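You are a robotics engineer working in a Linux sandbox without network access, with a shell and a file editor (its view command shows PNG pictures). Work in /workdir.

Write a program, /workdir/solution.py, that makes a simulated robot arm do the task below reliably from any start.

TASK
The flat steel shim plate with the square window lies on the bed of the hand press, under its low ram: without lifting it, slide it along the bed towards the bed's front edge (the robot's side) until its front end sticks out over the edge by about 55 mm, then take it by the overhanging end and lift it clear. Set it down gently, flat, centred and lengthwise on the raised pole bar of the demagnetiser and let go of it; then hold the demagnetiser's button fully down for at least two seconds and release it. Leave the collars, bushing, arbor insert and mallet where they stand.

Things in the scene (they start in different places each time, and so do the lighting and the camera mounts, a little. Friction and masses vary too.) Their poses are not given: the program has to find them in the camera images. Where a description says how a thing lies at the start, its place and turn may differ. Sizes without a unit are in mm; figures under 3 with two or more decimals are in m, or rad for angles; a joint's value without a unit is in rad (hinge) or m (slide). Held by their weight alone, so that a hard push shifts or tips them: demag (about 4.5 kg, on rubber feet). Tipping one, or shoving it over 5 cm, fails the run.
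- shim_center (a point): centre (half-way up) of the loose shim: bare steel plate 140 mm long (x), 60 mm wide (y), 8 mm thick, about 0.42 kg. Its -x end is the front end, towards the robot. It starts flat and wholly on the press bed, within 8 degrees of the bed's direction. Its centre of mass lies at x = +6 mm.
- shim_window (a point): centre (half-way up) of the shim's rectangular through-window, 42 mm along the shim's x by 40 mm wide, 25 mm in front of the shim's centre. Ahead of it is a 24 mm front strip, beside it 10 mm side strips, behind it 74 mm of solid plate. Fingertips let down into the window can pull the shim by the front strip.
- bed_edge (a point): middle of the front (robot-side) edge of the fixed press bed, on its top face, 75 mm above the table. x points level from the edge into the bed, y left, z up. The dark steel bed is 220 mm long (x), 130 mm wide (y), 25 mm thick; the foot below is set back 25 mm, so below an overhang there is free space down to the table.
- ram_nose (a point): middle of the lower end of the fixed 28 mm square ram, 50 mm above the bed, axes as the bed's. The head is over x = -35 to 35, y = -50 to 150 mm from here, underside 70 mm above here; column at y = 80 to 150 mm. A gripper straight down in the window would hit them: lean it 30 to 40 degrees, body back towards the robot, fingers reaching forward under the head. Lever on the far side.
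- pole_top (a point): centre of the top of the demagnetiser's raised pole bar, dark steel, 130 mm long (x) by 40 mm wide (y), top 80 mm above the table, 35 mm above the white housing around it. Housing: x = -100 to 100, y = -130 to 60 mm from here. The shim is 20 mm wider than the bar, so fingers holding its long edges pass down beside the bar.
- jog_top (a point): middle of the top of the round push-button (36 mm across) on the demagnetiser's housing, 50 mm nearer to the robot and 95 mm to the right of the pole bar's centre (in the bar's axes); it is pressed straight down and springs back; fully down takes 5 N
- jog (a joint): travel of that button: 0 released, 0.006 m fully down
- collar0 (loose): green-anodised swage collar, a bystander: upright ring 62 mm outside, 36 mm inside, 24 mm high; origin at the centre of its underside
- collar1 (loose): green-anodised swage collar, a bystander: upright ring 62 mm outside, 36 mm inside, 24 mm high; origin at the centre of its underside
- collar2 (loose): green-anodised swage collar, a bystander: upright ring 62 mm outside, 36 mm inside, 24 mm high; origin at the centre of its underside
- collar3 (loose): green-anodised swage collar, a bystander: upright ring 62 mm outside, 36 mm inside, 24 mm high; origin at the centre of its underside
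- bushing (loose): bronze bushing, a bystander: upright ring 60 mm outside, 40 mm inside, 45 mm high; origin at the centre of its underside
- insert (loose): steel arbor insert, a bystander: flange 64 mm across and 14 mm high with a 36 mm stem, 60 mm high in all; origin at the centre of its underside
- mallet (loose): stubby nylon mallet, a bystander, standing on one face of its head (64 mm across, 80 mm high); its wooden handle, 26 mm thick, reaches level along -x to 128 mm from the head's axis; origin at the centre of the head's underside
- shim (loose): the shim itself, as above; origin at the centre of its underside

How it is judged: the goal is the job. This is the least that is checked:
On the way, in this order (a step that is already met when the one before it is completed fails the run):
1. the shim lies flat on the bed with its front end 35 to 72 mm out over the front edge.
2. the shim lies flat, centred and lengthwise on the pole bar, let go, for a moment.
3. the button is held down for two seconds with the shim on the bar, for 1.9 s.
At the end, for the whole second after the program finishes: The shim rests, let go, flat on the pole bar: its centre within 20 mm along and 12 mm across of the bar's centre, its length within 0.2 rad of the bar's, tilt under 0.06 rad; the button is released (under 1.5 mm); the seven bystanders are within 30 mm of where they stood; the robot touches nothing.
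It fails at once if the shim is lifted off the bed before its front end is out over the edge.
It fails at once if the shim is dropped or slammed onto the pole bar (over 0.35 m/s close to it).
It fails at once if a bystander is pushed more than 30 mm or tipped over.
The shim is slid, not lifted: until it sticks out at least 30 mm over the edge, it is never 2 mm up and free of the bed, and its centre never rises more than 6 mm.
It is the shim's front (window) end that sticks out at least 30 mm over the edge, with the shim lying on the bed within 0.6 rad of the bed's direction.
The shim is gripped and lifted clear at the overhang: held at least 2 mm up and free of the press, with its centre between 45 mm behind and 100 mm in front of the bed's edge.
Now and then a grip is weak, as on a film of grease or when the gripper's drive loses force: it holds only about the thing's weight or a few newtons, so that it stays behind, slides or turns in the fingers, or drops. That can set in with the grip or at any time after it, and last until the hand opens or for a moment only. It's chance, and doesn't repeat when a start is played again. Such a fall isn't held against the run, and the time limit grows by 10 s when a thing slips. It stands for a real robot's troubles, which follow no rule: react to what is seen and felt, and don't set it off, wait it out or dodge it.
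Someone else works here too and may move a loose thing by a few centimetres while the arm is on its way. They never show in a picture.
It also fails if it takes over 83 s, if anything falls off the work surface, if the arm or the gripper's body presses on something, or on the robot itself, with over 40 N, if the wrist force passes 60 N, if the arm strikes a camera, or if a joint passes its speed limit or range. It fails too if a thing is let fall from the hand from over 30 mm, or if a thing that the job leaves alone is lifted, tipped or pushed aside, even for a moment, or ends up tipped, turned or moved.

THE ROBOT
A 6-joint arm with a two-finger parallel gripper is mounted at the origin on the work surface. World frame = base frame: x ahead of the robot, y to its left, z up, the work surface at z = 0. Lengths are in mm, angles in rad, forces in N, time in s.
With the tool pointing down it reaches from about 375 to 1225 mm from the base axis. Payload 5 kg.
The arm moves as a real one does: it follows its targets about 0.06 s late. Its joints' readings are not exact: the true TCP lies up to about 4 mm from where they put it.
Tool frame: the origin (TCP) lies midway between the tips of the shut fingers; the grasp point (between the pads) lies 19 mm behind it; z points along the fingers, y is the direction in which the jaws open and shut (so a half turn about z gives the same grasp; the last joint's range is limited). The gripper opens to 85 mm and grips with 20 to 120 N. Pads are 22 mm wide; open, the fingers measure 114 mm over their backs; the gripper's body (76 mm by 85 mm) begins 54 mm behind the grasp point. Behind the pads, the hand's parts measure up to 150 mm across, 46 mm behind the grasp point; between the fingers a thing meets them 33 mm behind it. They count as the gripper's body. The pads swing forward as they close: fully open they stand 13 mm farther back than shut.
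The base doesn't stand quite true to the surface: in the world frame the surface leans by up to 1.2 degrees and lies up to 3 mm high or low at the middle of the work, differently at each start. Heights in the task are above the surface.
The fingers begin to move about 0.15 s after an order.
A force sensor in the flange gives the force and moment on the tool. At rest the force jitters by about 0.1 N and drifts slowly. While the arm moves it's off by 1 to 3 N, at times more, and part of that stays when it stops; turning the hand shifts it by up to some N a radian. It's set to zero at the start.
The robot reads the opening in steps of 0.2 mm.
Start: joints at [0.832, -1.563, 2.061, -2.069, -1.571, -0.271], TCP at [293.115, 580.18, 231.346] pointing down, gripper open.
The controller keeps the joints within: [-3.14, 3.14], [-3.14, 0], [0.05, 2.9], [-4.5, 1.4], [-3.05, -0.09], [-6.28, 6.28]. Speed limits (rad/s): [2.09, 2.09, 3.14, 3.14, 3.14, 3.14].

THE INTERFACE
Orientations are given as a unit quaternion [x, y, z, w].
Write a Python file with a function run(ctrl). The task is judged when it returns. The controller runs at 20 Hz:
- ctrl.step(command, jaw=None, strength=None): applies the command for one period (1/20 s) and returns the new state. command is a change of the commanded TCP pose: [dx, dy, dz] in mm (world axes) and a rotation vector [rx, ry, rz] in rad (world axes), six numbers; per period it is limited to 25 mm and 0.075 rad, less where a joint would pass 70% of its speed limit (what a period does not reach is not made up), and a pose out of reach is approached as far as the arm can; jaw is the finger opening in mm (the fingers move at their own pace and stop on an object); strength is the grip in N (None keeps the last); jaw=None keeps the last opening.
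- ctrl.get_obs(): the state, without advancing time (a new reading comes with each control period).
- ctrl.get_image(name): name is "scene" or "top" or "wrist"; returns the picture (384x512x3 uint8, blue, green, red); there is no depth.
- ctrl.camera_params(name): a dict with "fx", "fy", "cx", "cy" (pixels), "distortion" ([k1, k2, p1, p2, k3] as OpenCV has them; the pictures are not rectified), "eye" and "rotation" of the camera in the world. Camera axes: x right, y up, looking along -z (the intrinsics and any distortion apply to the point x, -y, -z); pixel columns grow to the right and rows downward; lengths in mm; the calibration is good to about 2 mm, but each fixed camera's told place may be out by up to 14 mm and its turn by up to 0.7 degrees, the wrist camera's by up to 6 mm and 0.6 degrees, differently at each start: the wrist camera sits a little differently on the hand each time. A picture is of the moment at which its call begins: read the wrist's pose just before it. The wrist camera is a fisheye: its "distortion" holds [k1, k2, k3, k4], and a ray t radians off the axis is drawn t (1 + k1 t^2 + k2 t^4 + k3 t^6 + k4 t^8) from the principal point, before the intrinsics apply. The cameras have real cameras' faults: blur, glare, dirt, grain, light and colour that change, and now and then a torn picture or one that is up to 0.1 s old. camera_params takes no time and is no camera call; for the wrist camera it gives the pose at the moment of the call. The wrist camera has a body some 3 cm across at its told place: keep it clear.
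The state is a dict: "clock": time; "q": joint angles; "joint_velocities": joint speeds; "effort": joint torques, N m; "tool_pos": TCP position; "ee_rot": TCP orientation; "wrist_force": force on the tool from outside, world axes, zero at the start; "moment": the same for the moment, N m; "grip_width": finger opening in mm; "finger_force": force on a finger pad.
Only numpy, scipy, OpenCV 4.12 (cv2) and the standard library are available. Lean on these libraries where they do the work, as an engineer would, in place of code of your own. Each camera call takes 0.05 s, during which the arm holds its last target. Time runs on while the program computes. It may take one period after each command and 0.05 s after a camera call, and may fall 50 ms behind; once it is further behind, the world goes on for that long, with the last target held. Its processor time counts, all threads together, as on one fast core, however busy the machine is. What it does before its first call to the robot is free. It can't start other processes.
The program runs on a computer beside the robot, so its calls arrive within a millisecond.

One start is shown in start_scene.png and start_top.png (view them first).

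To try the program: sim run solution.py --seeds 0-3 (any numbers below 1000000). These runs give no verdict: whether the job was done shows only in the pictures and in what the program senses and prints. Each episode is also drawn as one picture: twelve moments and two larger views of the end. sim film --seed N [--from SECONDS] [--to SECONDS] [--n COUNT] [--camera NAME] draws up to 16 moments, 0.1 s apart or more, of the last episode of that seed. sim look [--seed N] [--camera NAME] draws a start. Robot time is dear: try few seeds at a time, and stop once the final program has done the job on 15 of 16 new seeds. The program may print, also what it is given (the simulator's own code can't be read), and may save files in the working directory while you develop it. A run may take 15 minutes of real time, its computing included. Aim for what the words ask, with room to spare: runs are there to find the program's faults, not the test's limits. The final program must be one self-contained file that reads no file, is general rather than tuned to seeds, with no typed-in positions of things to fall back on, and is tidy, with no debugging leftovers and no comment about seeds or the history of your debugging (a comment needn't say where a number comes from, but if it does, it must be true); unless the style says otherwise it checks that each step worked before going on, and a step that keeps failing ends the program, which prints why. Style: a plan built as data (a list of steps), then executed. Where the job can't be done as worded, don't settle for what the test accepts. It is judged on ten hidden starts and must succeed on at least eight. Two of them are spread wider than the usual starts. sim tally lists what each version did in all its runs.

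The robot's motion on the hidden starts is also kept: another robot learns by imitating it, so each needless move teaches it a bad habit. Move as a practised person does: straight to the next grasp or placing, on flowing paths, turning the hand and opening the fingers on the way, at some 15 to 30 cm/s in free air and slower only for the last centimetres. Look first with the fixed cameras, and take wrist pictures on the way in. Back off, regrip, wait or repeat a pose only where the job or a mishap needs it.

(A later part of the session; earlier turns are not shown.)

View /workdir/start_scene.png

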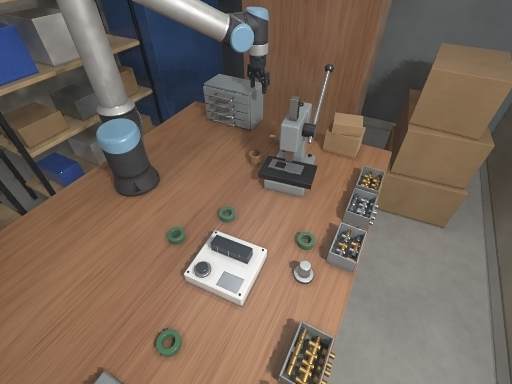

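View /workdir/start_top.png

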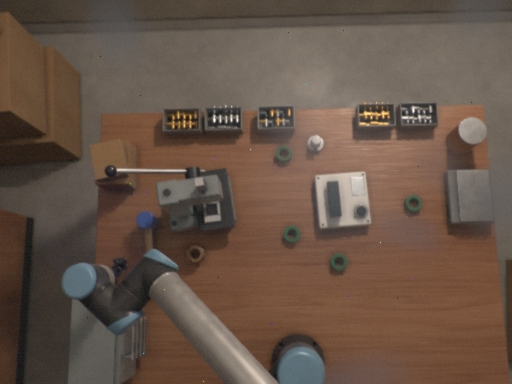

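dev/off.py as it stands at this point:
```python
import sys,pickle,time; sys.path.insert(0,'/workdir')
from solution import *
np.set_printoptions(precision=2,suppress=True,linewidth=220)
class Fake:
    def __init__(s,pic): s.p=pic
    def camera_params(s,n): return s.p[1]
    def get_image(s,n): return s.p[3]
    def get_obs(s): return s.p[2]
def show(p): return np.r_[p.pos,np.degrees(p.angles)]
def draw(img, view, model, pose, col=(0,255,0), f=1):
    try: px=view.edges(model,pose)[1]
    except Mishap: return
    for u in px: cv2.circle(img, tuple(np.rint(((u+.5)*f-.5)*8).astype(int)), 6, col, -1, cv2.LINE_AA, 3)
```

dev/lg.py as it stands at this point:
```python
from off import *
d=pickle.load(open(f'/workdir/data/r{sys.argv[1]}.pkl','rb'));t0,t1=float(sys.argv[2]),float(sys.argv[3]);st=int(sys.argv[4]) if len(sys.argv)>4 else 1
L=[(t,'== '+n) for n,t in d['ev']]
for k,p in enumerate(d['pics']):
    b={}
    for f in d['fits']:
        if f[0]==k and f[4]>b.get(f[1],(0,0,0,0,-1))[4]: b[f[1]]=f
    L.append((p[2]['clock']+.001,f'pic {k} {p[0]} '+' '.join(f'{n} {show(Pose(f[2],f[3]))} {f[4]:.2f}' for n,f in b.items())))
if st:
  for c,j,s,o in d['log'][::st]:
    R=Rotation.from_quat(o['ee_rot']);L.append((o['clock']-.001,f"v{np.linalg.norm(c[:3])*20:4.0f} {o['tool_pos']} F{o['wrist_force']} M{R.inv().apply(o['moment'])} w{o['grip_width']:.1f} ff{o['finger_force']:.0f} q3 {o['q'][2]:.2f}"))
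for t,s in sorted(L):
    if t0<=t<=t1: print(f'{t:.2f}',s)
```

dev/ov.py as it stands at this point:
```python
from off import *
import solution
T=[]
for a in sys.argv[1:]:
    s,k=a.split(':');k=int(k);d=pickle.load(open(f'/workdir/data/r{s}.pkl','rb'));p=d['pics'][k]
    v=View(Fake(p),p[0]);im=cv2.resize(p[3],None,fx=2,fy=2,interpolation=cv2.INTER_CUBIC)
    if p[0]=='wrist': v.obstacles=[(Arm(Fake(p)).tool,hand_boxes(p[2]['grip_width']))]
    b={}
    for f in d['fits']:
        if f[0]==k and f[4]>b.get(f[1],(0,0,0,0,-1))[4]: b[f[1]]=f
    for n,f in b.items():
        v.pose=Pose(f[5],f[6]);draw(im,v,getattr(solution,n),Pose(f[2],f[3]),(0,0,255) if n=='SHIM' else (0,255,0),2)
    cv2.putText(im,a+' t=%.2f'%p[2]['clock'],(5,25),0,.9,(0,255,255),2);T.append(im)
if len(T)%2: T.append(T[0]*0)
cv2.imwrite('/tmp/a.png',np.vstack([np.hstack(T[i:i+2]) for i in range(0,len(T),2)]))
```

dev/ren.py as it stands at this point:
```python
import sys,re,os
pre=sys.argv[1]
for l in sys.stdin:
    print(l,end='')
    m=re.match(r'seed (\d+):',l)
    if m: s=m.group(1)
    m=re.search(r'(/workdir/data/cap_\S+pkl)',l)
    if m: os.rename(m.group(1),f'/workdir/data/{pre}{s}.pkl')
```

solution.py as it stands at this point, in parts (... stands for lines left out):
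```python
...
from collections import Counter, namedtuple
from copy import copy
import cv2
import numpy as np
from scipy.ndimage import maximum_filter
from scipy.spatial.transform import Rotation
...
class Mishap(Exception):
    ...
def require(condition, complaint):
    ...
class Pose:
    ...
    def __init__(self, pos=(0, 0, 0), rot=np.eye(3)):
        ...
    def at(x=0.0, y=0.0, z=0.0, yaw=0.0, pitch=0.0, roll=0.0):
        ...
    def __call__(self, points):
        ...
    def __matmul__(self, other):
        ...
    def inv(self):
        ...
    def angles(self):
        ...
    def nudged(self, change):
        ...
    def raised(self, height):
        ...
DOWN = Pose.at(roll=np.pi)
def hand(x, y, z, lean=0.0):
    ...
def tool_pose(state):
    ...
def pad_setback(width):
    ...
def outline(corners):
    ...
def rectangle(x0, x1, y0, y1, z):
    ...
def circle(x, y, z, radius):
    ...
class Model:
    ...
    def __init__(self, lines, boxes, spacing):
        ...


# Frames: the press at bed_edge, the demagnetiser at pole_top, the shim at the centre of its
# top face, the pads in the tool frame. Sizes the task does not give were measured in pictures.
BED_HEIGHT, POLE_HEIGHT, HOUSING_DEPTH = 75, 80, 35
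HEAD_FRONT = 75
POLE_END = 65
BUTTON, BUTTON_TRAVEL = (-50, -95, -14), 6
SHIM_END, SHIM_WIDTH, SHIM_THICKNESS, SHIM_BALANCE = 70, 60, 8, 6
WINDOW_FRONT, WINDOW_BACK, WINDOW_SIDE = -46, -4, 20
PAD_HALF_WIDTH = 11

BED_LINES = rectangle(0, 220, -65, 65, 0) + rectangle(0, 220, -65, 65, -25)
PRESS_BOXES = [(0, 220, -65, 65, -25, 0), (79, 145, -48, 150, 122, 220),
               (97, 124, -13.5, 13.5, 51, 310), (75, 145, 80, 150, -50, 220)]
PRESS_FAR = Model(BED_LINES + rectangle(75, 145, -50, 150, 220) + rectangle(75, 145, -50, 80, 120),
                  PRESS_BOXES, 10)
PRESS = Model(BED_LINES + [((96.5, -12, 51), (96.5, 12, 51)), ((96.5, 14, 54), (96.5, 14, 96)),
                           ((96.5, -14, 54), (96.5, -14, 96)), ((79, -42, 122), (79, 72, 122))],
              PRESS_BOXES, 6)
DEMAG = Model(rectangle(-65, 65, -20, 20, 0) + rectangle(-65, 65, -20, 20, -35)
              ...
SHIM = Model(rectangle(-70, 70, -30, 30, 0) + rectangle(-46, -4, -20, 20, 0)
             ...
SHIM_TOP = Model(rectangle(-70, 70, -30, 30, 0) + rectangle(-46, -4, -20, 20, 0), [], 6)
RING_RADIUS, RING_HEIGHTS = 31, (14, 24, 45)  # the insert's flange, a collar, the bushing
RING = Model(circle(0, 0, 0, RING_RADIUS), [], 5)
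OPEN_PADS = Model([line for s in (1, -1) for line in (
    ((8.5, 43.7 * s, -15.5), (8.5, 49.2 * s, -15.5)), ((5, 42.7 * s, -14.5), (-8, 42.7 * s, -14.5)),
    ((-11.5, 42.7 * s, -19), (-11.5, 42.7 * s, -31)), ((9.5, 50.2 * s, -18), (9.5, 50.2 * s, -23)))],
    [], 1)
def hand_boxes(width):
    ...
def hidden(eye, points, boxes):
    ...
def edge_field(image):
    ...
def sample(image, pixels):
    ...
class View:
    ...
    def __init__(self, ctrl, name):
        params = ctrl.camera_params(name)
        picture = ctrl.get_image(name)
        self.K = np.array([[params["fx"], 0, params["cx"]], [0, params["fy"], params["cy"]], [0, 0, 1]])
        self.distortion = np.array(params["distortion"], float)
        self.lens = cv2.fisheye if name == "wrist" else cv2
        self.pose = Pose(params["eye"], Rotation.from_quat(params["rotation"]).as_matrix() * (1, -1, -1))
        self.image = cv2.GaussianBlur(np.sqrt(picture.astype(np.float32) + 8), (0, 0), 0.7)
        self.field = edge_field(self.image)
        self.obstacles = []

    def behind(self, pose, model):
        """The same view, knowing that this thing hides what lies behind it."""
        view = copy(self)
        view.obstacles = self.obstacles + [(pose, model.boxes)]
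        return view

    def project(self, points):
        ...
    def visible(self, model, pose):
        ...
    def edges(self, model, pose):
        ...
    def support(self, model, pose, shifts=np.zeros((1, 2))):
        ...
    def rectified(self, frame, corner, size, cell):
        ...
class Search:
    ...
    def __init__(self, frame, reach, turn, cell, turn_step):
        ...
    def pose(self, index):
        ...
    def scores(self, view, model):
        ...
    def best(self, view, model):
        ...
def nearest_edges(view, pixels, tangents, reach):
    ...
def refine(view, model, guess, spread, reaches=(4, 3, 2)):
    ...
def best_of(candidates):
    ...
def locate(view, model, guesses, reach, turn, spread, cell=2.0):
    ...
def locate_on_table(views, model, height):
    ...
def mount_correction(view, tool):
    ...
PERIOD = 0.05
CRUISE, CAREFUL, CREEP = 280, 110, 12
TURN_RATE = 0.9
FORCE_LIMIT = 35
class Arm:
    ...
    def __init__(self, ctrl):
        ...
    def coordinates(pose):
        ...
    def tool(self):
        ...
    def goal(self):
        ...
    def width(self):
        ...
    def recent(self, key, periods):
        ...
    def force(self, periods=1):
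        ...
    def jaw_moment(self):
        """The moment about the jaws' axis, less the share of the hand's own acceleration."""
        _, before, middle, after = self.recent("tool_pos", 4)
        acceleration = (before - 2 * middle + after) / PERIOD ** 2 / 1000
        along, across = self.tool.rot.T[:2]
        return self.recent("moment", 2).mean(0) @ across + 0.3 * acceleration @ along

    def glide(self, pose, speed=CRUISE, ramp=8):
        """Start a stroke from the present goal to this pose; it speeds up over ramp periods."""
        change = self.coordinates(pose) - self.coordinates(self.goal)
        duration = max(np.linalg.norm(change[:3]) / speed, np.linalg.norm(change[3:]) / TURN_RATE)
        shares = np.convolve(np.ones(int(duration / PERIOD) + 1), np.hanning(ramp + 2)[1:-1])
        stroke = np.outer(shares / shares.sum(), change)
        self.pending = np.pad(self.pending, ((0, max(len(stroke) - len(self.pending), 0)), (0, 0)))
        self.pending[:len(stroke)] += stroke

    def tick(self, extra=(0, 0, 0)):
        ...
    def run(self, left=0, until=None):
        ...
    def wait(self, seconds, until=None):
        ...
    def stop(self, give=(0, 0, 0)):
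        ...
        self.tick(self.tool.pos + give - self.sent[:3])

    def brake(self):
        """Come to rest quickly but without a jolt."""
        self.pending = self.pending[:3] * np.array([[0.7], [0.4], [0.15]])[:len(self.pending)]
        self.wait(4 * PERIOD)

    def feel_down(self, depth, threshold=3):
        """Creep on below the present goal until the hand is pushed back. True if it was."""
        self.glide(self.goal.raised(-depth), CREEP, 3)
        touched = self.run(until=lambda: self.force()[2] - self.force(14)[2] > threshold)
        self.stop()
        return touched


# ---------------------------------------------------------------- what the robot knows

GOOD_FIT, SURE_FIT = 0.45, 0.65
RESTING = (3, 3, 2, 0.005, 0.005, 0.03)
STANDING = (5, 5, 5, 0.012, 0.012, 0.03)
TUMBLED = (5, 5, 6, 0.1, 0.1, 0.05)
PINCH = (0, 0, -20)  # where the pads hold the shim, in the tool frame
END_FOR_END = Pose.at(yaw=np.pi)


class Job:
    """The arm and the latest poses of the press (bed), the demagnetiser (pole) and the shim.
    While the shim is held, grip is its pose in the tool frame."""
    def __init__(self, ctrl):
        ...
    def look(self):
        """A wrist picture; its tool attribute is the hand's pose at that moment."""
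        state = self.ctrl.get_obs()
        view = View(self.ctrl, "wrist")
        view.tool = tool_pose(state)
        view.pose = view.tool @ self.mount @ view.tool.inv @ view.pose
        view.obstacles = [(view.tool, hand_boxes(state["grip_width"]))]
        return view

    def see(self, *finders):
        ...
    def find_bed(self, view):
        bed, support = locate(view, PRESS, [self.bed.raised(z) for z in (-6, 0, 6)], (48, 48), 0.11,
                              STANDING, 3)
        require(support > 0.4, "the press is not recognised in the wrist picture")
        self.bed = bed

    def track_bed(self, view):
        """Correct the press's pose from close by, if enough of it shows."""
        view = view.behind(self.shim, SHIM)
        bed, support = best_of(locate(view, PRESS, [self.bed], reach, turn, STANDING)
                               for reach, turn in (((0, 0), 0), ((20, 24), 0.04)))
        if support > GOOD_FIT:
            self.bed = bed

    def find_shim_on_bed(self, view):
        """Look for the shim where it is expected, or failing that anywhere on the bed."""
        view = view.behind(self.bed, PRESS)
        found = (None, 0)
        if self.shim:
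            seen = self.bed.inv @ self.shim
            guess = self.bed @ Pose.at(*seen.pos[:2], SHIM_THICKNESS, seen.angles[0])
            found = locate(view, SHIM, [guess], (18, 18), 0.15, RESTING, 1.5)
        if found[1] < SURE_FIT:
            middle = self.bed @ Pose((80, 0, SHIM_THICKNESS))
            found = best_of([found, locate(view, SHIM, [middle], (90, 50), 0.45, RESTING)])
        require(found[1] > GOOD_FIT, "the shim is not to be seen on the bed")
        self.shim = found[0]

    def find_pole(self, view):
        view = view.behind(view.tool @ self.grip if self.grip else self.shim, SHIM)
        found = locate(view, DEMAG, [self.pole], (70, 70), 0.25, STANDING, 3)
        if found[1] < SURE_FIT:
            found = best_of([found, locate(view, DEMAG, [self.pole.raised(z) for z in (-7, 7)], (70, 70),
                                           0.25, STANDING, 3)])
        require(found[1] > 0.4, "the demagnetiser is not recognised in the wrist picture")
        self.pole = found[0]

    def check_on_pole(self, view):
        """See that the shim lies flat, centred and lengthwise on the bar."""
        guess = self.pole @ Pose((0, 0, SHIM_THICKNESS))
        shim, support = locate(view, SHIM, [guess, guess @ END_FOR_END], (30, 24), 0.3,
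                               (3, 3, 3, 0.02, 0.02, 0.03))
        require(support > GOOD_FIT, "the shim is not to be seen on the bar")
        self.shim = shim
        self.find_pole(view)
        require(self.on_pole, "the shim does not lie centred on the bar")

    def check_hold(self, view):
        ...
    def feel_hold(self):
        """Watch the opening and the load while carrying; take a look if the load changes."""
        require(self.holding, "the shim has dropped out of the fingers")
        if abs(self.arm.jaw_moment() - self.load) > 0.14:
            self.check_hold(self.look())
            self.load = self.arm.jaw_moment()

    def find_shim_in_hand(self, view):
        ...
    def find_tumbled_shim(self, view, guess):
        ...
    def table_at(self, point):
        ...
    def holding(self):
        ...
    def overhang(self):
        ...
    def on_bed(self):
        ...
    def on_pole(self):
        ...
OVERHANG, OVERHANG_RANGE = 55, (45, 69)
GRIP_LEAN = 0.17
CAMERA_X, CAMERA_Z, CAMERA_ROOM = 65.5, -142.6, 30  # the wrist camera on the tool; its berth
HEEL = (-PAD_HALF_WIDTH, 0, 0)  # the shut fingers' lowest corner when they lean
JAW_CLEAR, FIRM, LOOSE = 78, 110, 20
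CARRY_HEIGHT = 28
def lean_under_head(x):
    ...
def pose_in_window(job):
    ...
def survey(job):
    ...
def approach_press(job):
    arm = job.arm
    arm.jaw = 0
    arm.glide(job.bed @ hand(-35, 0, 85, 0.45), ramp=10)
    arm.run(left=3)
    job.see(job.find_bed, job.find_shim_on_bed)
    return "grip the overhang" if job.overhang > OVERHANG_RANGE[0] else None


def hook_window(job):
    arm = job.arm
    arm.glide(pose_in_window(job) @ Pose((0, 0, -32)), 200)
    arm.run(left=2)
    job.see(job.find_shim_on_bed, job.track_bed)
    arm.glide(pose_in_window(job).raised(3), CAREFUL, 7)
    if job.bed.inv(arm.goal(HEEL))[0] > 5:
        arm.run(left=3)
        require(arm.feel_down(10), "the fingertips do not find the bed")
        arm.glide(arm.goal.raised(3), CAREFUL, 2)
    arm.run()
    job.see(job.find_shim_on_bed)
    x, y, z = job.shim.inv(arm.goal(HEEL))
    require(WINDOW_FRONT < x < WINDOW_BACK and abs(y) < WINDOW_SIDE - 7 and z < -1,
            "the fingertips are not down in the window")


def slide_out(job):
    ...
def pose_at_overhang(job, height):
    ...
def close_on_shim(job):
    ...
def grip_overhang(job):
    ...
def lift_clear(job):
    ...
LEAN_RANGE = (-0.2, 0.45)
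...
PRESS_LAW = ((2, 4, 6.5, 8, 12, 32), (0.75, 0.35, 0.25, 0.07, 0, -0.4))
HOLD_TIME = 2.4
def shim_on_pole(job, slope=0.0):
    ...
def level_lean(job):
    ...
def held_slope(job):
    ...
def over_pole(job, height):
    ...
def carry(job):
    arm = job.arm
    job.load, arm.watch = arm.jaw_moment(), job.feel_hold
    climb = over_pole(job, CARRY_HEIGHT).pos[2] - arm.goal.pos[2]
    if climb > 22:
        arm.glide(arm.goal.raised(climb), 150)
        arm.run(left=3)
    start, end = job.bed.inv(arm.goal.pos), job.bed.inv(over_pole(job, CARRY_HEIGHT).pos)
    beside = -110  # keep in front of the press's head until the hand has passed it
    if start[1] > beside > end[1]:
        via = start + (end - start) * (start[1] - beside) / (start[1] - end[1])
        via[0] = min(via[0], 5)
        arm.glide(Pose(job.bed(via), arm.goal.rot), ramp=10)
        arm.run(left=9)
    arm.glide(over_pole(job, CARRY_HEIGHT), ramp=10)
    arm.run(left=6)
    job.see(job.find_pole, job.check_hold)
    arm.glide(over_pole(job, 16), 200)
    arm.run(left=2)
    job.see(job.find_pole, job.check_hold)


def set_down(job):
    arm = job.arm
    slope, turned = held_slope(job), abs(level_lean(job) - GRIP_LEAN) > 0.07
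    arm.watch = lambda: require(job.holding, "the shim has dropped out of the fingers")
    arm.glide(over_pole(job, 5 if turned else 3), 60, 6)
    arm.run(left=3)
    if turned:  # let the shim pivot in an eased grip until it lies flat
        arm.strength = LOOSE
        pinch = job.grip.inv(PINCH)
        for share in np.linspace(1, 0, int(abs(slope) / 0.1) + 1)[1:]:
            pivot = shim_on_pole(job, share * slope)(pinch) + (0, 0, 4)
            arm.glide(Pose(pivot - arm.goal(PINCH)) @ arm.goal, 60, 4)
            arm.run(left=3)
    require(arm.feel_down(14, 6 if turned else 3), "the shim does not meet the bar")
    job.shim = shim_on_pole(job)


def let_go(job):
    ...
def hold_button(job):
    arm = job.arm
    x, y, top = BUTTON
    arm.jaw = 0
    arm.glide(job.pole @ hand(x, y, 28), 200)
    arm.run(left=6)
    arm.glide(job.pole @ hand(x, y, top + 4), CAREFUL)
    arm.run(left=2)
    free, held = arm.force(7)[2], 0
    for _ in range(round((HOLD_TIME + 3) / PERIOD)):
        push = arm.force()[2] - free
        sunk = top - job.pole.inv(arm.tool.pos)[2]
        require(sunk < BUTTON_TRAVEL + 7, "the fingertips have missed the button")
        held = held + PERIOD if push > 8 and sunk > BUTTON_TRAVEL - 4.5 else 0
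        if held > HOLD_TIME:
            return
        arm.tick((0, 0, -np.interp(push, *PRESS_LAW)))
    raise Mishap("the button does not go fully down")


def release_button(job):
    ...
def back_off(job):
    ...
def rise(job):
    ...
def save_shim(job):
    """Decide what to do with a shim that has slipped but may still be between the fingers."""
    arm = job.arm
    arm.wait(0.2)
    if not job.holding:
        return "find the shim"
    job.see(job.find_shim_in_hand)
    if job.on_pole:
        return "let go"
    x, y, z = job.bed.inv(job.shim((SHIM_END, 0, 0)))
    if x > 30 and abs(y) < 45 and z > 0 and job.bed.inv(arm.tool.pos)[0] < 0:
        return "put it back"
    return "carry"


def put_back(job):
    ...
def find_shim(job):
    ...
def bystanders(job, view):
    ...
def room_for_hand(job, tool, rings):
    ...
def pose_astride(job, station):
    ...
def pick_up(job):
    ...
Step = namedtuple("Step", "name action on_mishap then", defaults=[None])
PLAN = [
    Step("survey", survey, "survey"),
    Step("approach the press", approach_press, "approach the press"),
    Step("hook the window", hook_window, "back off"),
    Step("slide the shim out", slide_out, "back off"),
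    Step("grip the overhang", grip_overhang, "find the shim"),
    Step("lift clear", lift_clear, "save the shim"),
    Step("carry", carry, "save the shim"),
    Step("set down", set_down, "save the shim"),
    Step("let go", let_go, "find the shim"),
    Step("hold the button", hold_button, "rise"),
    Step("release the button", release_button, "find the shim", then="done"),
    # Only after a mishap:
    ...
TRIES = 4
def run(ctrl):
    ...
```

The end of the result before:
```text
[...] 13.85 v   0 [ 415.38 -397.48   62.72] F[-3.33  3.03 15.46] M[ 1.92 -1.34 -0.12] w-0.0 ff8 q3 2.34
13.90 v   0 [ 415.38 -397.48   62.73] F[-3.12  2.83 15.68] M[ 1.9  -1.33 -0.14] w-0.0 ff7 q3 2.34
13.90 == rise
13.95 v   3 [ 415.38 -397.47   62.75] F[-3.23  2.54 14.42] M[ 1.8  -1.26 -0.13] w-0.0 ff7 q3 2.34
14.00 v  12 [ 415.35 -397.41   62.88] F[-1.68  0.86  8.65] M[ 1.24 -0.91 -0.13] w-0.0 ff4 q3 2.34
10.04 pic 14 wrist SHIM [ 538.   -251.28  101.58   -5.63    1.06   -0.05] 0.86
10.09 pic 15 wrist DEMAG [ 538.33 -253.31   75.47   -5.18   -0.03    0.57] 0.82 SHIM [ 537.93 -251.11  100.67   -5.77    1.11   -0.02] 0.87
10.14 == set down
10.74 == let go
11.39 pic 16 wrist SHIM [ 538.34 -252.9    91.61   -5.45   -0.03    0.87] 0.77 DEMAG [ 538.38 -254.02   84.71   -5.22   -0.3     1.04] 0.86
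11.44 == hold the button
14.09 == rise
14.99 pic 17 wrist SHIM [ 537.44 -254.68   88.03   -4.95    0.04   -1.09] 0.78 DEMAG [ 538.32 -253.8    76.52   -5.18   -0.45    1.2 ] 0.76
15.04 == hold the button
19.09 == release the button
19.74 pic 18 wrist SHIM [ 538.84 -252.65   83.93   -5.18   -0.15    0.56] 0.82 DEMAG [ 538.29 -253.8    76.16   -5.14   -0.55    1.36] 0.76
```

```bash
cd /workdir; cat > dev/st.py <<'E'
from off import *
for s in sys.argv[1:]:
    d=pickle.load(open(f'/workdir/data/r{s}.pkl','rb'));ev={}
    for n,t in d['ev']: ev.setdefault(n,t)
    O=[l[3] for l in d['log']];T=np.array([o['clock'] for o in O]);F=np.array([o['wrist_force'][2] for o in O])
    def contact(t0,t1,th=7):
        for i in np.where((T>t0)&(T<t1))[0]:
            f=F[i]-np.median(F[i-10:i-1])
            if f>th: return tool_pose(O[i]).raised(f/22),O[i]['clock']
    def fits(n,t0,t1):
        b={}
        for f in d['fits']:
            t=d['pics'][f[0]][2]['clock']
            if f[1]==n and t0<=t<=t1 and f[4]>b.get(f[0],(0,0,0,0,-1))[4]: b[f[0]]=f
        return [Pose(f[2],f[3]) for f in b.values()]
    c,t=contact(2,ev['slide the shim out']+.2,5)
    a=[p.inv(c(HEEL))[2]+8 for p in fits('SHIM',0,ev['slide the shim out'])]
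    c,t=contact(ev['set down'],ev['let go']+.2)
    i=np.searchsorted(T,ev['lift clear']);g=tool_pose(O[i-2]);sh=fits('SHIM',ev['slide the shim out']+.3,ev['grip the overhang'])[-1]
    pl=fits('DEMAG',0,99)
    b=[p.inv((c@g.inv@sh)((0,0,-8)))[2] for p in pl]
    i=np.searchsorted(T,ev['hold the button']+4-.6);bt=[pl[-1].inv(O[i]['tool_pos'])[2], O[i]['tool_pos'][2]-(c@g.inv@sh)((0,0,-8))[2],F[i]]
    # load deviation
    dev=[];A=Arm.__new__(Arm)
    for i in np.where((T>=ev['carry']-.1)&(T<ev['set down']))[0]:
        A.states=O[:i+1]
        if T[i]-T[i-4]<.21: dev.append(A.jaw_moment())
    print(s,'bed touch-vision',np.array(a),'pole',np.array(b),'button',np.array(bt),'load',np.array([min(dev),max(dev)])-np.median(dev))
E
python3 dev/st.py 0 1 2 3 4 5 6 7 8 9;  python3 dev/lg.py 5 0 30 0
```

```text
0 bed touch-vision [-0.13 -0.54 -0.49] pole [ 2.35  0.98  0.69 -0.78] button [-20.36 -21.38  30.16] load [-0.02  0.03]
1 bed touch-vision [-2.6  -1.52 -1.11] pole [2.09 0.46 0.12] button [-19.46 -19.38  32.28] load [-0.02  0.02]
2 bed touch-vision [2.13 0.1  0.58] pole [0.77 0.33 0.58 1.3 ] button [-19.4  -22.19  20.19] load [-0.03  0.03]
3 bed touch-vision [1.71 0.24 0.16] pole [ 1.27  0.95  1.27 -0.78] button [-22.38 -22.91  27.88] load [-0.05  0.05]
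4 bed touch-vision [-1.68 -0.26 -0.3 ] pole [3.25 4.38 2.29 0.22] button [-20.27 -20.49  11.89] load [-0.02  0.02]
5 bed touch-vision [-3.21 -2.19 -2.18] pole [-0.48  1.31  0.85 -1.12] button [-21.93 -22.54  12.57] load [-0.04  0.04]
6 bed touch-vision [-0.91 -0.09 -0.92] pole [ 4.08  1.2  -6.95  0.47  0.09] button [32.08 31.32  0.57] load [-0.06  0.04]
7 bed touch-vision [-0.61  0.73  0.81] pole [-1.19  1.71 -7.55  0.64  1.  ] button [37.09 33.33  0.8 ] load [-0.02  0.04]
8 bed touch-vision [-4.91 -1.92 -0.8 ] pole [ 0.26  0.14  0.28 -0.73] button [-21.02 -19.68  12.11] load [-0.02  0.03]
9 bed touch-vision [-4.14 -2.37 -2.87] pole [10.72 10.54  7.72  9.48] button [-21.46 -29.27  11.86] load [-0.02  0.02]
0.00 == survey
0.00 pic 0 wrist OPEN_PADS [295.7  583.33 227.43  63.14  -0.01 179.99] 0.86
0.05 pic 1 top 
0.10 pic 2 scene 
0.37 == approach the press
2.32 pic 3 wrist PRESS [525.24 182.19  76.15  -4.26   0.83   0.55] 0.70 SHIM [623.37 171.87  83.66 -10.96   0.86   0.47] 0.87
2.37 == hook the window
3.17 pic 4 wrist SHIM [623.82 172.68  82.65 -10.48   0.83   0.44] 0.90 PRESS [524.79 181.93  75.67  -3.72   0.73   1.22] 0.77
4.42 pic 5 wrist SHIM [624.18 172.51  82.64 -10.62   0.82   1.1 ] 0.85
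4.47 == slide the shim out
5.72 pic 6 wrist SHIM [539.55 182.71  82.99  -4.77   0.8    1.22] 0.93 PRESS [525.1  181.71  76.06  -4.09   0.61   1.2 ] 0.85
5.77 == grip the overhang
6.17 pic 7 wrist SHIM [539.09 182.89  83.3   -4.84   0.69   1.18] 0.90
7.12 == lift clear
7.57 pic 8 wrist SHIM [539.18 182.78 104.24  -4.73   1.95   1.22] 0.90
7.62 == carry
7.72 pic 9 wrist SHIM [539.1  182.46 108.95  -4.73   1.98   1.22] 0.91
8.02 pic 10 wrist SHIM [534.06 160.84 110.42  -4.92   1.87   1.28] 0.89
8.97 pic 11 wrist DEMAG [ 471.85 -106.34   77.88   -7.16    0.3    -0.07] 0.69 SHIM [482.08 -65.   114.04  -5.72   1.72   0.2 ] 0.83
9.37 pic 12 wrist DEMAG [476.91 -92.21  76.06  -6.43   0.33   0.88] 0.84 SHIM [ 472.61 -104.79  103.55   -6.48    1.93    0.13] 0.73
9.42 == set down
10.17 == let go
10.82 pic 13 wrist SHIM [476.81 -91.86  84.16  -5.92   0.19   0.54] 0.76 DEMAG [476.41 -92.44  76.51  -6.37   0.24   1.27] 0.85
10.87 == hold the button
15.27 == release the button
15.97 pic 14 wrist SHIM [478.43 -91.8   84.61  -6.52   0.16   1.  ] 0.82 DEMAG [477.72 -92.42  78.48  -6.4    0.62   1.37] 0.74
```

```bash
cd /workdir; python3 dev/lg.py 9 0 30 0; python3 dev/ov.py 9:5 9:6 9:7 6:11
```

View /tmp/a.png

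```text
0.00 == survey
0.00 pic 0 wrist OPEN_PADS [294.64 579.07 231.51  63.24  -0.01 180.  ] 0.91
0.05 pic 1 top 
0.10 pic 2 scene 
0.28 == approach the press
1.93 pic 3 wrist PRESS [461.93 241.21  74.41   3.91   0.39   0.19] 0.70 SHIM [579.69 259.43  81.67  10.47   0.4    0.22] 0.80
1.98 == hook the window
2.83 pic 4 wrist SHIM [577.64 265.59  79.94  10.85   0.38   0.22] 0.95 PRESS [461.08 245.85  73.     4.73   0.68  -0.01] 0.74
4.08 pic 5 wrist SHIM [577.97 265.69  80.28  10.96   0.66   0.07] 0.87
4.13 == slide the shim out
5.53 pic 6 wrist SHIM [475.1  252.39  81.22   5.07   0.72  -0.  ] 0.92 PRESS [459.87 245.44  74.47   4.55   0.77   0.03] 0.77
5.58 == grip the overhang
5.98 pic 7 wrist SHIM [474.76 252.33  82.76   5.1    0.8    0.01] 0.85
6.93 == lift clear
7.38 pic 8 wrist SHIM [474.77 252.31 102.35   5.11   2.4    0.06] 0.89
7.43 == carry
9.53 pic 9 wrist DEMAG [ 563.86 -309.53   82.01  -11.19    0.2    -0.72] 0.65 SHIM [ 574.95 -242.61  112.67  -10.65    1.92   -0.01] 0.80
9.68 pic 10 wrist SHIM [ 578.46 -263.68  112.49  -11.46    1.45   -0.19] 0.80
9.78 pic 11 wrist SHIM [ 579.7  -273.39  112.65  -11.86    1.56   -0.16] 0.89
9.88 pic 12 wrist SHIM [ 578.99 -279.65  111.61  -11.84    1.44   -0.22] 0.83
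9.98 pic 13 wrist SHIM [ 577.   -285.58  110.49  -11.76    1.51   -0.26] 0.82
10.13 pic 14 wrist SHIM [ 571.32 -296.64  107.28  -11.25    1.71   -0.35] 0.68
10.23 pic 15 wrist SHIM [ 567.6  -302.77  105.16  -11.14    1.8    -0.47] 0.68
10.33 pic 16 wrist SHIM [ 565.53 -306.29  104.05  -11.02    1.85   -0.56] 0.70
10.38 pic 17 wrist DEMAG [ 561.88 -290.67   82.02  -10.07    0.44   -0.6 ] 0.79 SHIM [ 564.74 -307.62  103.86  -10.82    1.89   -0.46] 0.68
10.43 == set down
11.13 == let go
11.83 pic 18 wrist SHIM [ 561.74 -290.18   97.18   -9.85    0.81   -0.73] 0.63 DEMAG [ 563.82 -293.31   84.77  -10.35    0.33   -0.99] 0.69
11.88 == hold the button
16.58 == release the button
17.23 pic 19 wrist SHIM [ 562.72 -290.74   91.4   -10.33    0.24   -1.14] 0.80 DEMAG [ 562.49 -290.22   83.    -10.1     0.37   -0.91] 0.72
```

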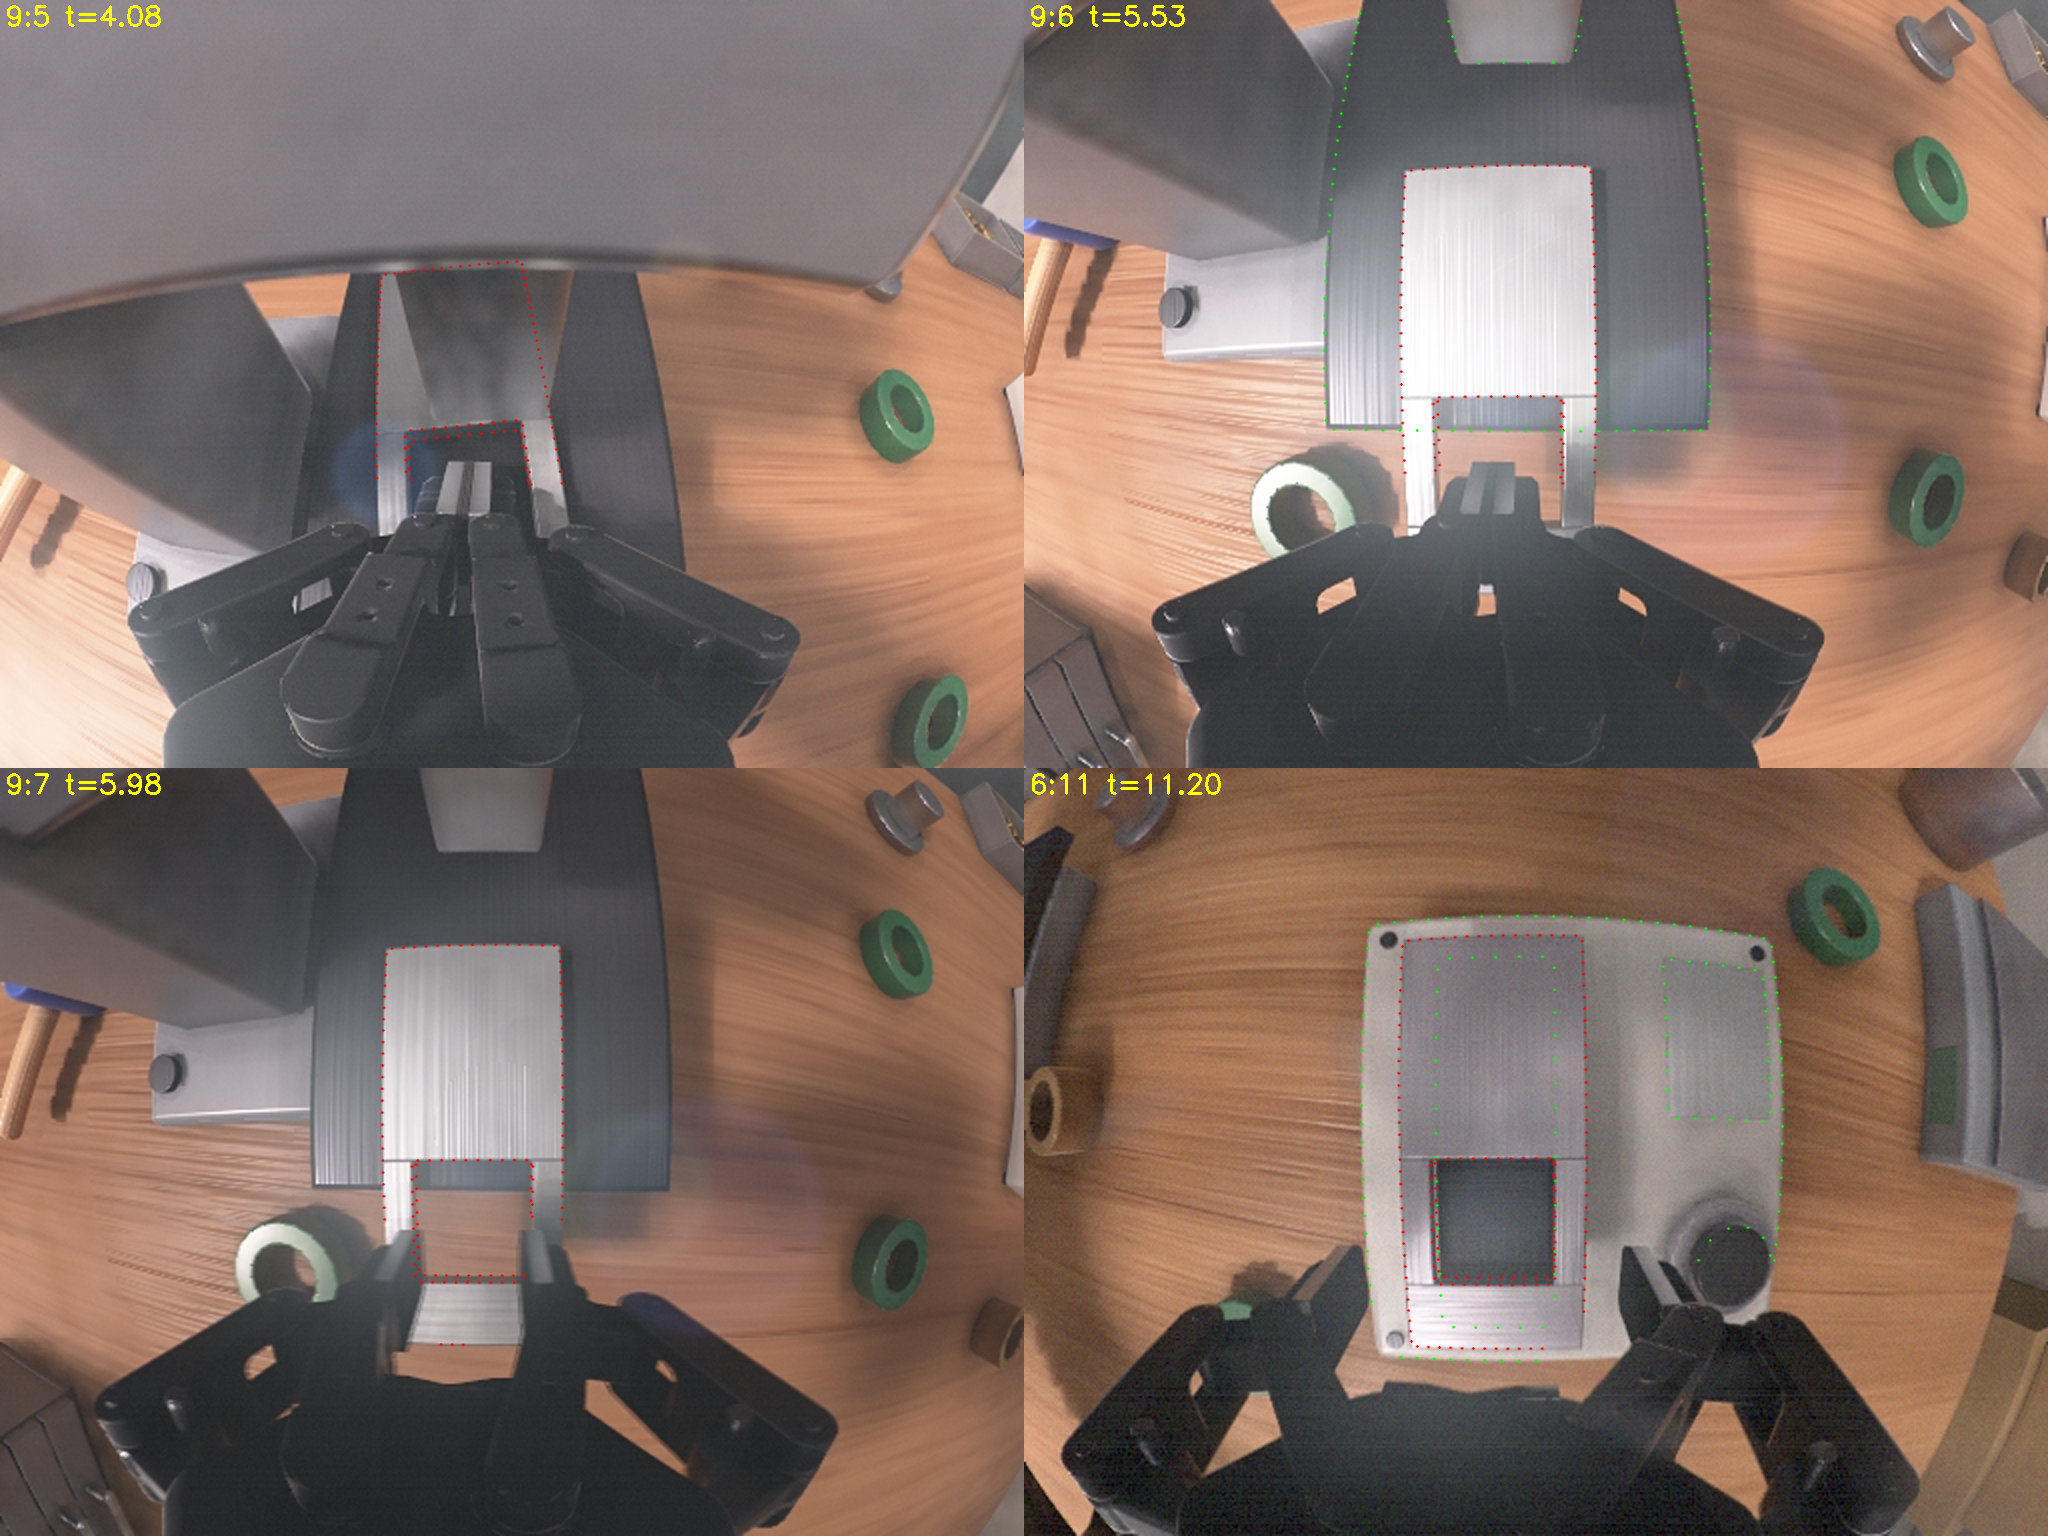

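```bash
cd /workdir; python3 dev/lg.py 9 10.2 11.3 | cut -c1-130
```

```text
10.23 v  94 [ 533.99 -296.38   83.98] F[-2.14  0.02 -4.28] M[ 0.41 -0.61 -0.08] w57.3 ff118 q3 2.36
10.23 pic 15 wrist SHIM [ 567.6  -302.77  105.16  -11.14    1.8    -0.47] 0.68
10.33 v  53 [ 531.89 -299.95   82.86] F[-2.24 -1.18 -4.95] M[ 0.26 -0.68 -0.08] w57.3 ff118 q3 2.36
10.33 pic 16 wrist SHIM [ 565.53 -306.29  104.05  -11.02    1.85   -0.56] 0.70
10.38 pic 17 wrist DEMAG [ 561.88 -290.67   82.02  -10.07    0.44   -0.6 ] 0.79 SHIM [ 564.74 -307.62  103.86  -10.82    1.89   -0
10.43 == set down
10.48 v  21 [ 530.75 -301.92   82.24] F[-2.66 -1.61 -4.7 ] M[ 0.16 -0.7  -0.06] w57.3 ff118 q3 2.36
10.53 v  11 [ 530.41 -302.35   81.98] F[-3.36 -2.91 -4.7 ] M[-0.06 -0.76 -0.05] w57.3 ff118 q3 2.36
10.58 v  28 [ 530.24 -302.06   81.53] F[-3.15 -2.87 -4.73] M[-0.04 -0.72 -0.06] w57.3 ff118 q3 2.36
10.63 v  43 [ 530.09 -301.06   80.75] F[-3.03 -2.99 -4.92] M[-0.03 -0.71 -0.06] w57.3 ff118 q3 2.36
10.68 v  53 [ 529.88 -299.37   79.56] F[-3.05 -3.4  -4.83] M[ 0.01 -0.72 -0.06] w57.3 ff118 q3 2.37
10.73 v  56 [ 529.7  -297.41   78.2 ] F[ -2.98 -10.06   3.17] M[-1.84 -0.01 -0.04] w57.3 ff127 q3 2.37
10.78 v  56 [ 529.97 -296.17   77.47] F[ -6.07 -18.08  12.62] M[-3.9  -0.01 -0.08] w57.3 ff135 q3 2.37
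10.83 v  56 [ 530.18 -294.7    76.62] F[ 0.48 -4.8   0.01] M[-0.09  0.11 -0.19] w57.1 ff123 q3 2.37
10.88 v  53 [ 529.19 -291.05   73.9 ] F[-3.38 -2.17 -5.87] M[ 0.22 -0.94 -0.07] w57.1 ff124 q3 2.38
10.93 v  43 [ 528.54 -288.32   71.83] F[-3.48 -2.62 -5.22] M[ 0.16 -0.83 -0.07] w57.1 ff124 q3 2.38
10.98 v  30 [ 528.24 -286.43   70.44] F[-2.83 -2.22 -5.32] M[ 0.16 -0.78 -0.05] w57.1 ff124 q3 2.39
11.03 v  19 [ 528.13 -285.26   69.47] F[-3.07 -2.35 -3.84] M[ 0.09 -0.56 -0.04] w57.1 ff124 q3 2.39
11.08 v  14 [ 528.15 -284.77   68.76] F[-4.24 -2.42  0.34] M[ 0.08 -0.49 -0.03] w57.1 ff124 q3 2.39
11.13 v   9 [ 528.38 -284.86   68.63] F[-4.99 -1.73  6.36] M[ 0.5  -0.49 -0.11] w57.1 ff125 q3 2.39
11.13 == let go
11.18 v   0 [ 528.28 -284.82   68.75] F[-2.79 -3.31 -0.56] M[ 0.05 -0.15 -0.04] w57.1 ff124 q3 2.39
11.23 v   0 [ 528.18 -284.77   68.76] F[-2.51 -3.09 -0.76] M[ 0.06 -0.14 -0.04] w57.1 ff124 q3 2.39
11.28 v   0 [ 528.17 -284.77   68.76] F[-2.21 -3.01 -0.69] M[ 0.08 -0.11 -0.03] w57.1 ff124 q3 2.39
```

```bash
cd /workdir; cat > dev/ed.py <<'E'
def edit(pairs,f='/workdir/solution.py'):
    s=open(f).read()
    for a,b in pairs:
        assert s.count(a)==1,(s.count(a),a)
        s=s.replace(a,b)
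    open(f,'w').write(s)
E
cd dev; python3 - <<'E'
from ed import edit
edit([
("(-50, -95, -14), 6","(-50, -95, -15), 6"),
("PINCH = (0, 0, -20)","PINCH = (0, 0, -18)"),
('''        self.obstacles = []

''','''        self.obstacles = []
        self.climb = 0.0  # how far the camera has risen in the 0.1 s by which a picture may be old

    def undelayed(self, pose, before):
        """The pose without that change of height which an old picture would explain."""
        return pose.raised(-np.clip(pose.pos[2] - before.pos[2], *sorted((0, self.climb))))

'''),
('''state["grip_width"]))]
''','''state["grip_width"]))]
        view.climb = view.tool.pos[2] - self.arm.recent("tool_pos", 3)[0, 2]
'''),
('''            self.bed = bed

    def find_shim_on''','''            self.bed = view.undelayed(bed, self.bed)

    def find_shim_on'''),
("        self.shim = found[0]\n\n    def find_pole","        self.shim = view.undelayed(found[0], self.shim or found[0])\n\n    def find_pole"),
("        self.pole = found[0]\n","        self.pole = view.undelayed(found[0], self.pole)\n"),
('''        self.shim = shim
        self.find_pole(view)
''','''        self.shim = shim
        self.find_pole(view)
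        self.shim = view.undelayed(shim, guess)
'''),
('''        _, before, middle, after = self.recent("tool_pos", 4)
''','''        before, middle, after = self.recent("tool_pos", 3)
'''),
('''    def glide(self, pose''','''    @property
    def unbroken(self):
        """Whether the last periods followed each other without a pause for a picture."""
        return np.ptp(self.recent("clock", 5)) < 4.5 * PERIOD

    def glide(self, pose'''),
('''        if abs(self.arm.jaw_moment() - self.load) > 0.14:
''','''        if self.arm.unbroken and abs(self.arm.jaw_moment() - self.load) > 0.13:
'''),
('''    def feel_down(self''','''    def ease_in(self, shift):
        """Let the strokes run out into a slow drift, at which a picture is sharp and current."""
        self.run(left=2)
        self.glide(Pose(shift) @ self.goal, 25, 3)
        self.run(left=len(self.pending) - 3)

    def feel_down(self'''),
('''    arm.glide(pose_in_window(job) @ Pose((0, 0, -32)), 200)
    arm.run(left=2)
''','''    arm.glide(pose_in_window(job) @ Pose((0, 0, -36)), 200)
    arm.ease_in(7 * arm.goal.rot[:, 2])
'''),
('''    arm.glide(pose_in_window(job).raised(3), CAREFUL, 7)
    if job.bed.inv(arm.goal(HEEL))[0] > 5:
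        arm.run(left=3)
''','''    arm.glide(pose_in_window(job).raised(3), CAREFUL, 6)
    if job.bed.inv(arm.goal(HEEL))[0] > 5:
        arm.run(left=2)
'''),
('''    arm.run(left=3)
    job.see(job.check_hold)
''','''    arm.run(left=3)
    job.load = arm.jaw_moment()
    job.see(job.check_hold)
'''),
("    job.load, arm.watch = arm.jaw_moment(), job.feel_hold\n","    arm.watch = job.feel_hold\n"),
('''    start, end = job.bed.inv(arm.goal.pos), job.bed.inv(over_pole(job, CARRY_HEIGHT).pos)
''','''    aim = over_pole(job, CARRY_HEIGHT + 4)
    way = aim.pos - arm.goal.pos
    aim.pos -= way * 30 / max(np.linalg.norm(way), 30)  # the wrist camera decides the last stretch
    start, end = job.bed.inv(arm.goal.pos), job.bed.inv(aim.pos)
'''),
('''    arm.glide(over_pole(job, CARRY_HEIGHT), ramp=10)
    arm.run(left=6)
    job.see(job.find_pole, job.check_hold)
    arm.glide(over_pole(job, 16), 200)
    arm.run(left=2)
''','''    arm.glide(aim, ramp=10)
    arm.run(left=3)
    job.see(job.find_pole, job.check_hold)
    arm.glide(over_pole(job, 23), 130, 6)
    arm.ease_in((0, 0, -6))
'''),
('''    arm.glide(over_pole(job, 5 if turned else 3), 60, 6)
    arm.run(left=3)
''','''    if np.linalg.norm((over_pole(job, 17).pos - arm.goal.pos)[:2]) > 5:
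        arm.glide(over_pole(job, 17), CAREFUL, 5)  # line up before the fingertips pass the bar
        arm.run(left=3)
    arm.glide(over_pole(job, 7 if turned else 4), 60, 5)
    arm.run(left=2)
'''),
("hand(x, y, top + 4), CAREFUL)","hand(x, y, top + 4), CAREFUL)"),
('''    job.see(job.find_shim_in_hand)
''','''    job.load = arm.jaw_moment()
    job.see(job.find_shim_in_hand)
'''),
])
E
cd ..; sim run dev/wrap.py --seeds 10-17 | python3 dev/ren.py r | grep -v -e data/cap -e drawn -e printed:; python3 dev/st.py 10 11 12 13 14 15 16 17
```

```text
seed 10: ran (17.94 s, 0.19 s of it while the program computed)
  peaks (forces smoothed over 0.04 s; joint_speed as a share of its limit): {'wrist_N': 18.38, 'joint_speed': 0.36}
    overhang 53.7
    placed [0.2 0.1 8. ] [-0.001 -0.001 -0.007]
    Done: the shim lies on the pole bar and the button has been held and released.
seed 11: ran (17.94 s, 0.14 s of it while the program computed)
  peaks (forces smoothed over 0.04 s; joint_speed as a share of its limit): {'wrist_N': 20.32, 'joint_speed': 0.38}
    overhang 55.0
    placed [-0.3 -0.2  8.4] [ 0.001 -0.007 -0.012]
    Done: the shim lies on the pole bar and the button has been held and released.
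seed 12: ran (18.42 s, 0.28 s of it while the program computed)
  peaks (forces smoothed over 0.04 s; joint_speed as a share of its limit): {'wrist_N': 23.09, 'joint_speed': 0.35}
    overhang 53.3
    placed [ 0.9 -0.6  8. ] [-0.003  0.003 -0.005]
    Done: the shim lies on the pole bar and the button has been held and released.
seed 13: ran (18.23 s, 0.18 s of it while the program computed)
  peaks (forces smoothed over 0.04 s; joint_speed as a share of its limit): {'wrist_N': 16.93, 'joint_speed': 0.35}; upsets: ['demag was moved 32 mm at 8.4 s']
    overhang 54.5
    placed [0.3 0.2 8. ] [ 0.006  0.004 -0.003]
    Done: the shim lies on the pole bar and the button has been held and released.
seed 14: ran (18.27 s, 0.17 s of it while the program computed)
  peaks (forces smoothed over 0.04 s; joint_speed as a share of its limit): {'wrist_N': 21.36, 'joint_speed': 0.54}
    overhang 52.2
    placed [ 0.  -0.4  8. ] [-0.002  0.004 -0.013]
    Done: the shim lies on the pole bar and the button has been held and released.
seed 15: ran (17.9 s, 0.2 s of it while the program computed)
  peaks (forces smoothed over 0.04 s; joint_speed as a share of its limit): {'wrist_N': 18.45, 'joint_speed': 0.36}
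    overhang 55.2
    placed [ 0.9 -0.2  8. ] [ 0.     0.003 -0.008]
    Done: the shim lies on the pole bar and the button has been held and released.
seed 16: ran (18.21 s, 0.31 s of it while the program computed)
  peaks (forces smoothed over 0.04 s; joint_speed as a share of its limit): {'wrist_N': 14.13, 'joint_speed': 0.34}; upsets: ['demag was moved 20 mm at 8.6 s']
    overhang 54.5
    placed [ 0.8 -0.8  8. ] [ 0.001 -0.002 -0.01 ]
    Done: the shim lies on the pole bar and the button has been held and released.
seed 17: ran (18.07 s, 0.17 s of it while the program computed)
  peaks (forces smoothed over 0.04 s; joint_speed as a share of its limit): {'wrist_N': 17.58, 'joint_speed': 0.27}
    overhang 55.8
    placed [-0.6 -0.1  8. ] [-0.006 -0.008 -0.007]
    Done: the shim lies on the pole bar and the button has been held and released.
8 run
10 bed touch-vision [-2.13 -0.5  -0.53] pole [ 0.12 -0.09 -0.03 -1.92] button [-20.35 -19.45  12.2 ] load [-0.04  0.05]
11 bed touch-vision [-2.9  -1.21 -1.4 ] pole [ 1.55  2.64 -7.    1.93] button [-19.9  -21.24  12.36] load [-0.03  0.03]
12 bed touch-vision [ 3.49 -0.03 -1.07] pole [ 1.98  1.55 -3.2  -0.72] button [-21.74 -21.16  12.14] load [-0.04  0.05]
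13 bed touch-vision [ 1.03 -0.74 -1.97] pole [ 0.85  0.24 -3.46 -1.83] button [-22.33 -20.78  12.26] load [-0.02  0.03]
14 bed touch-vision [-0.19  0.33 -0.98] pole [ 0.18  0.75  0.72 -1.5 ] button [-21.26 -20.52  11.55] load [-0.04  0.04]
Traceback (most recent call last):
  File "/workdir/dev/st.py", line 18, in <module>
    c,t=contact(ev['set down'],ev['let go']+.2)
    ^^^
TypeError: cannot unpack non-iterable NoneType object
```

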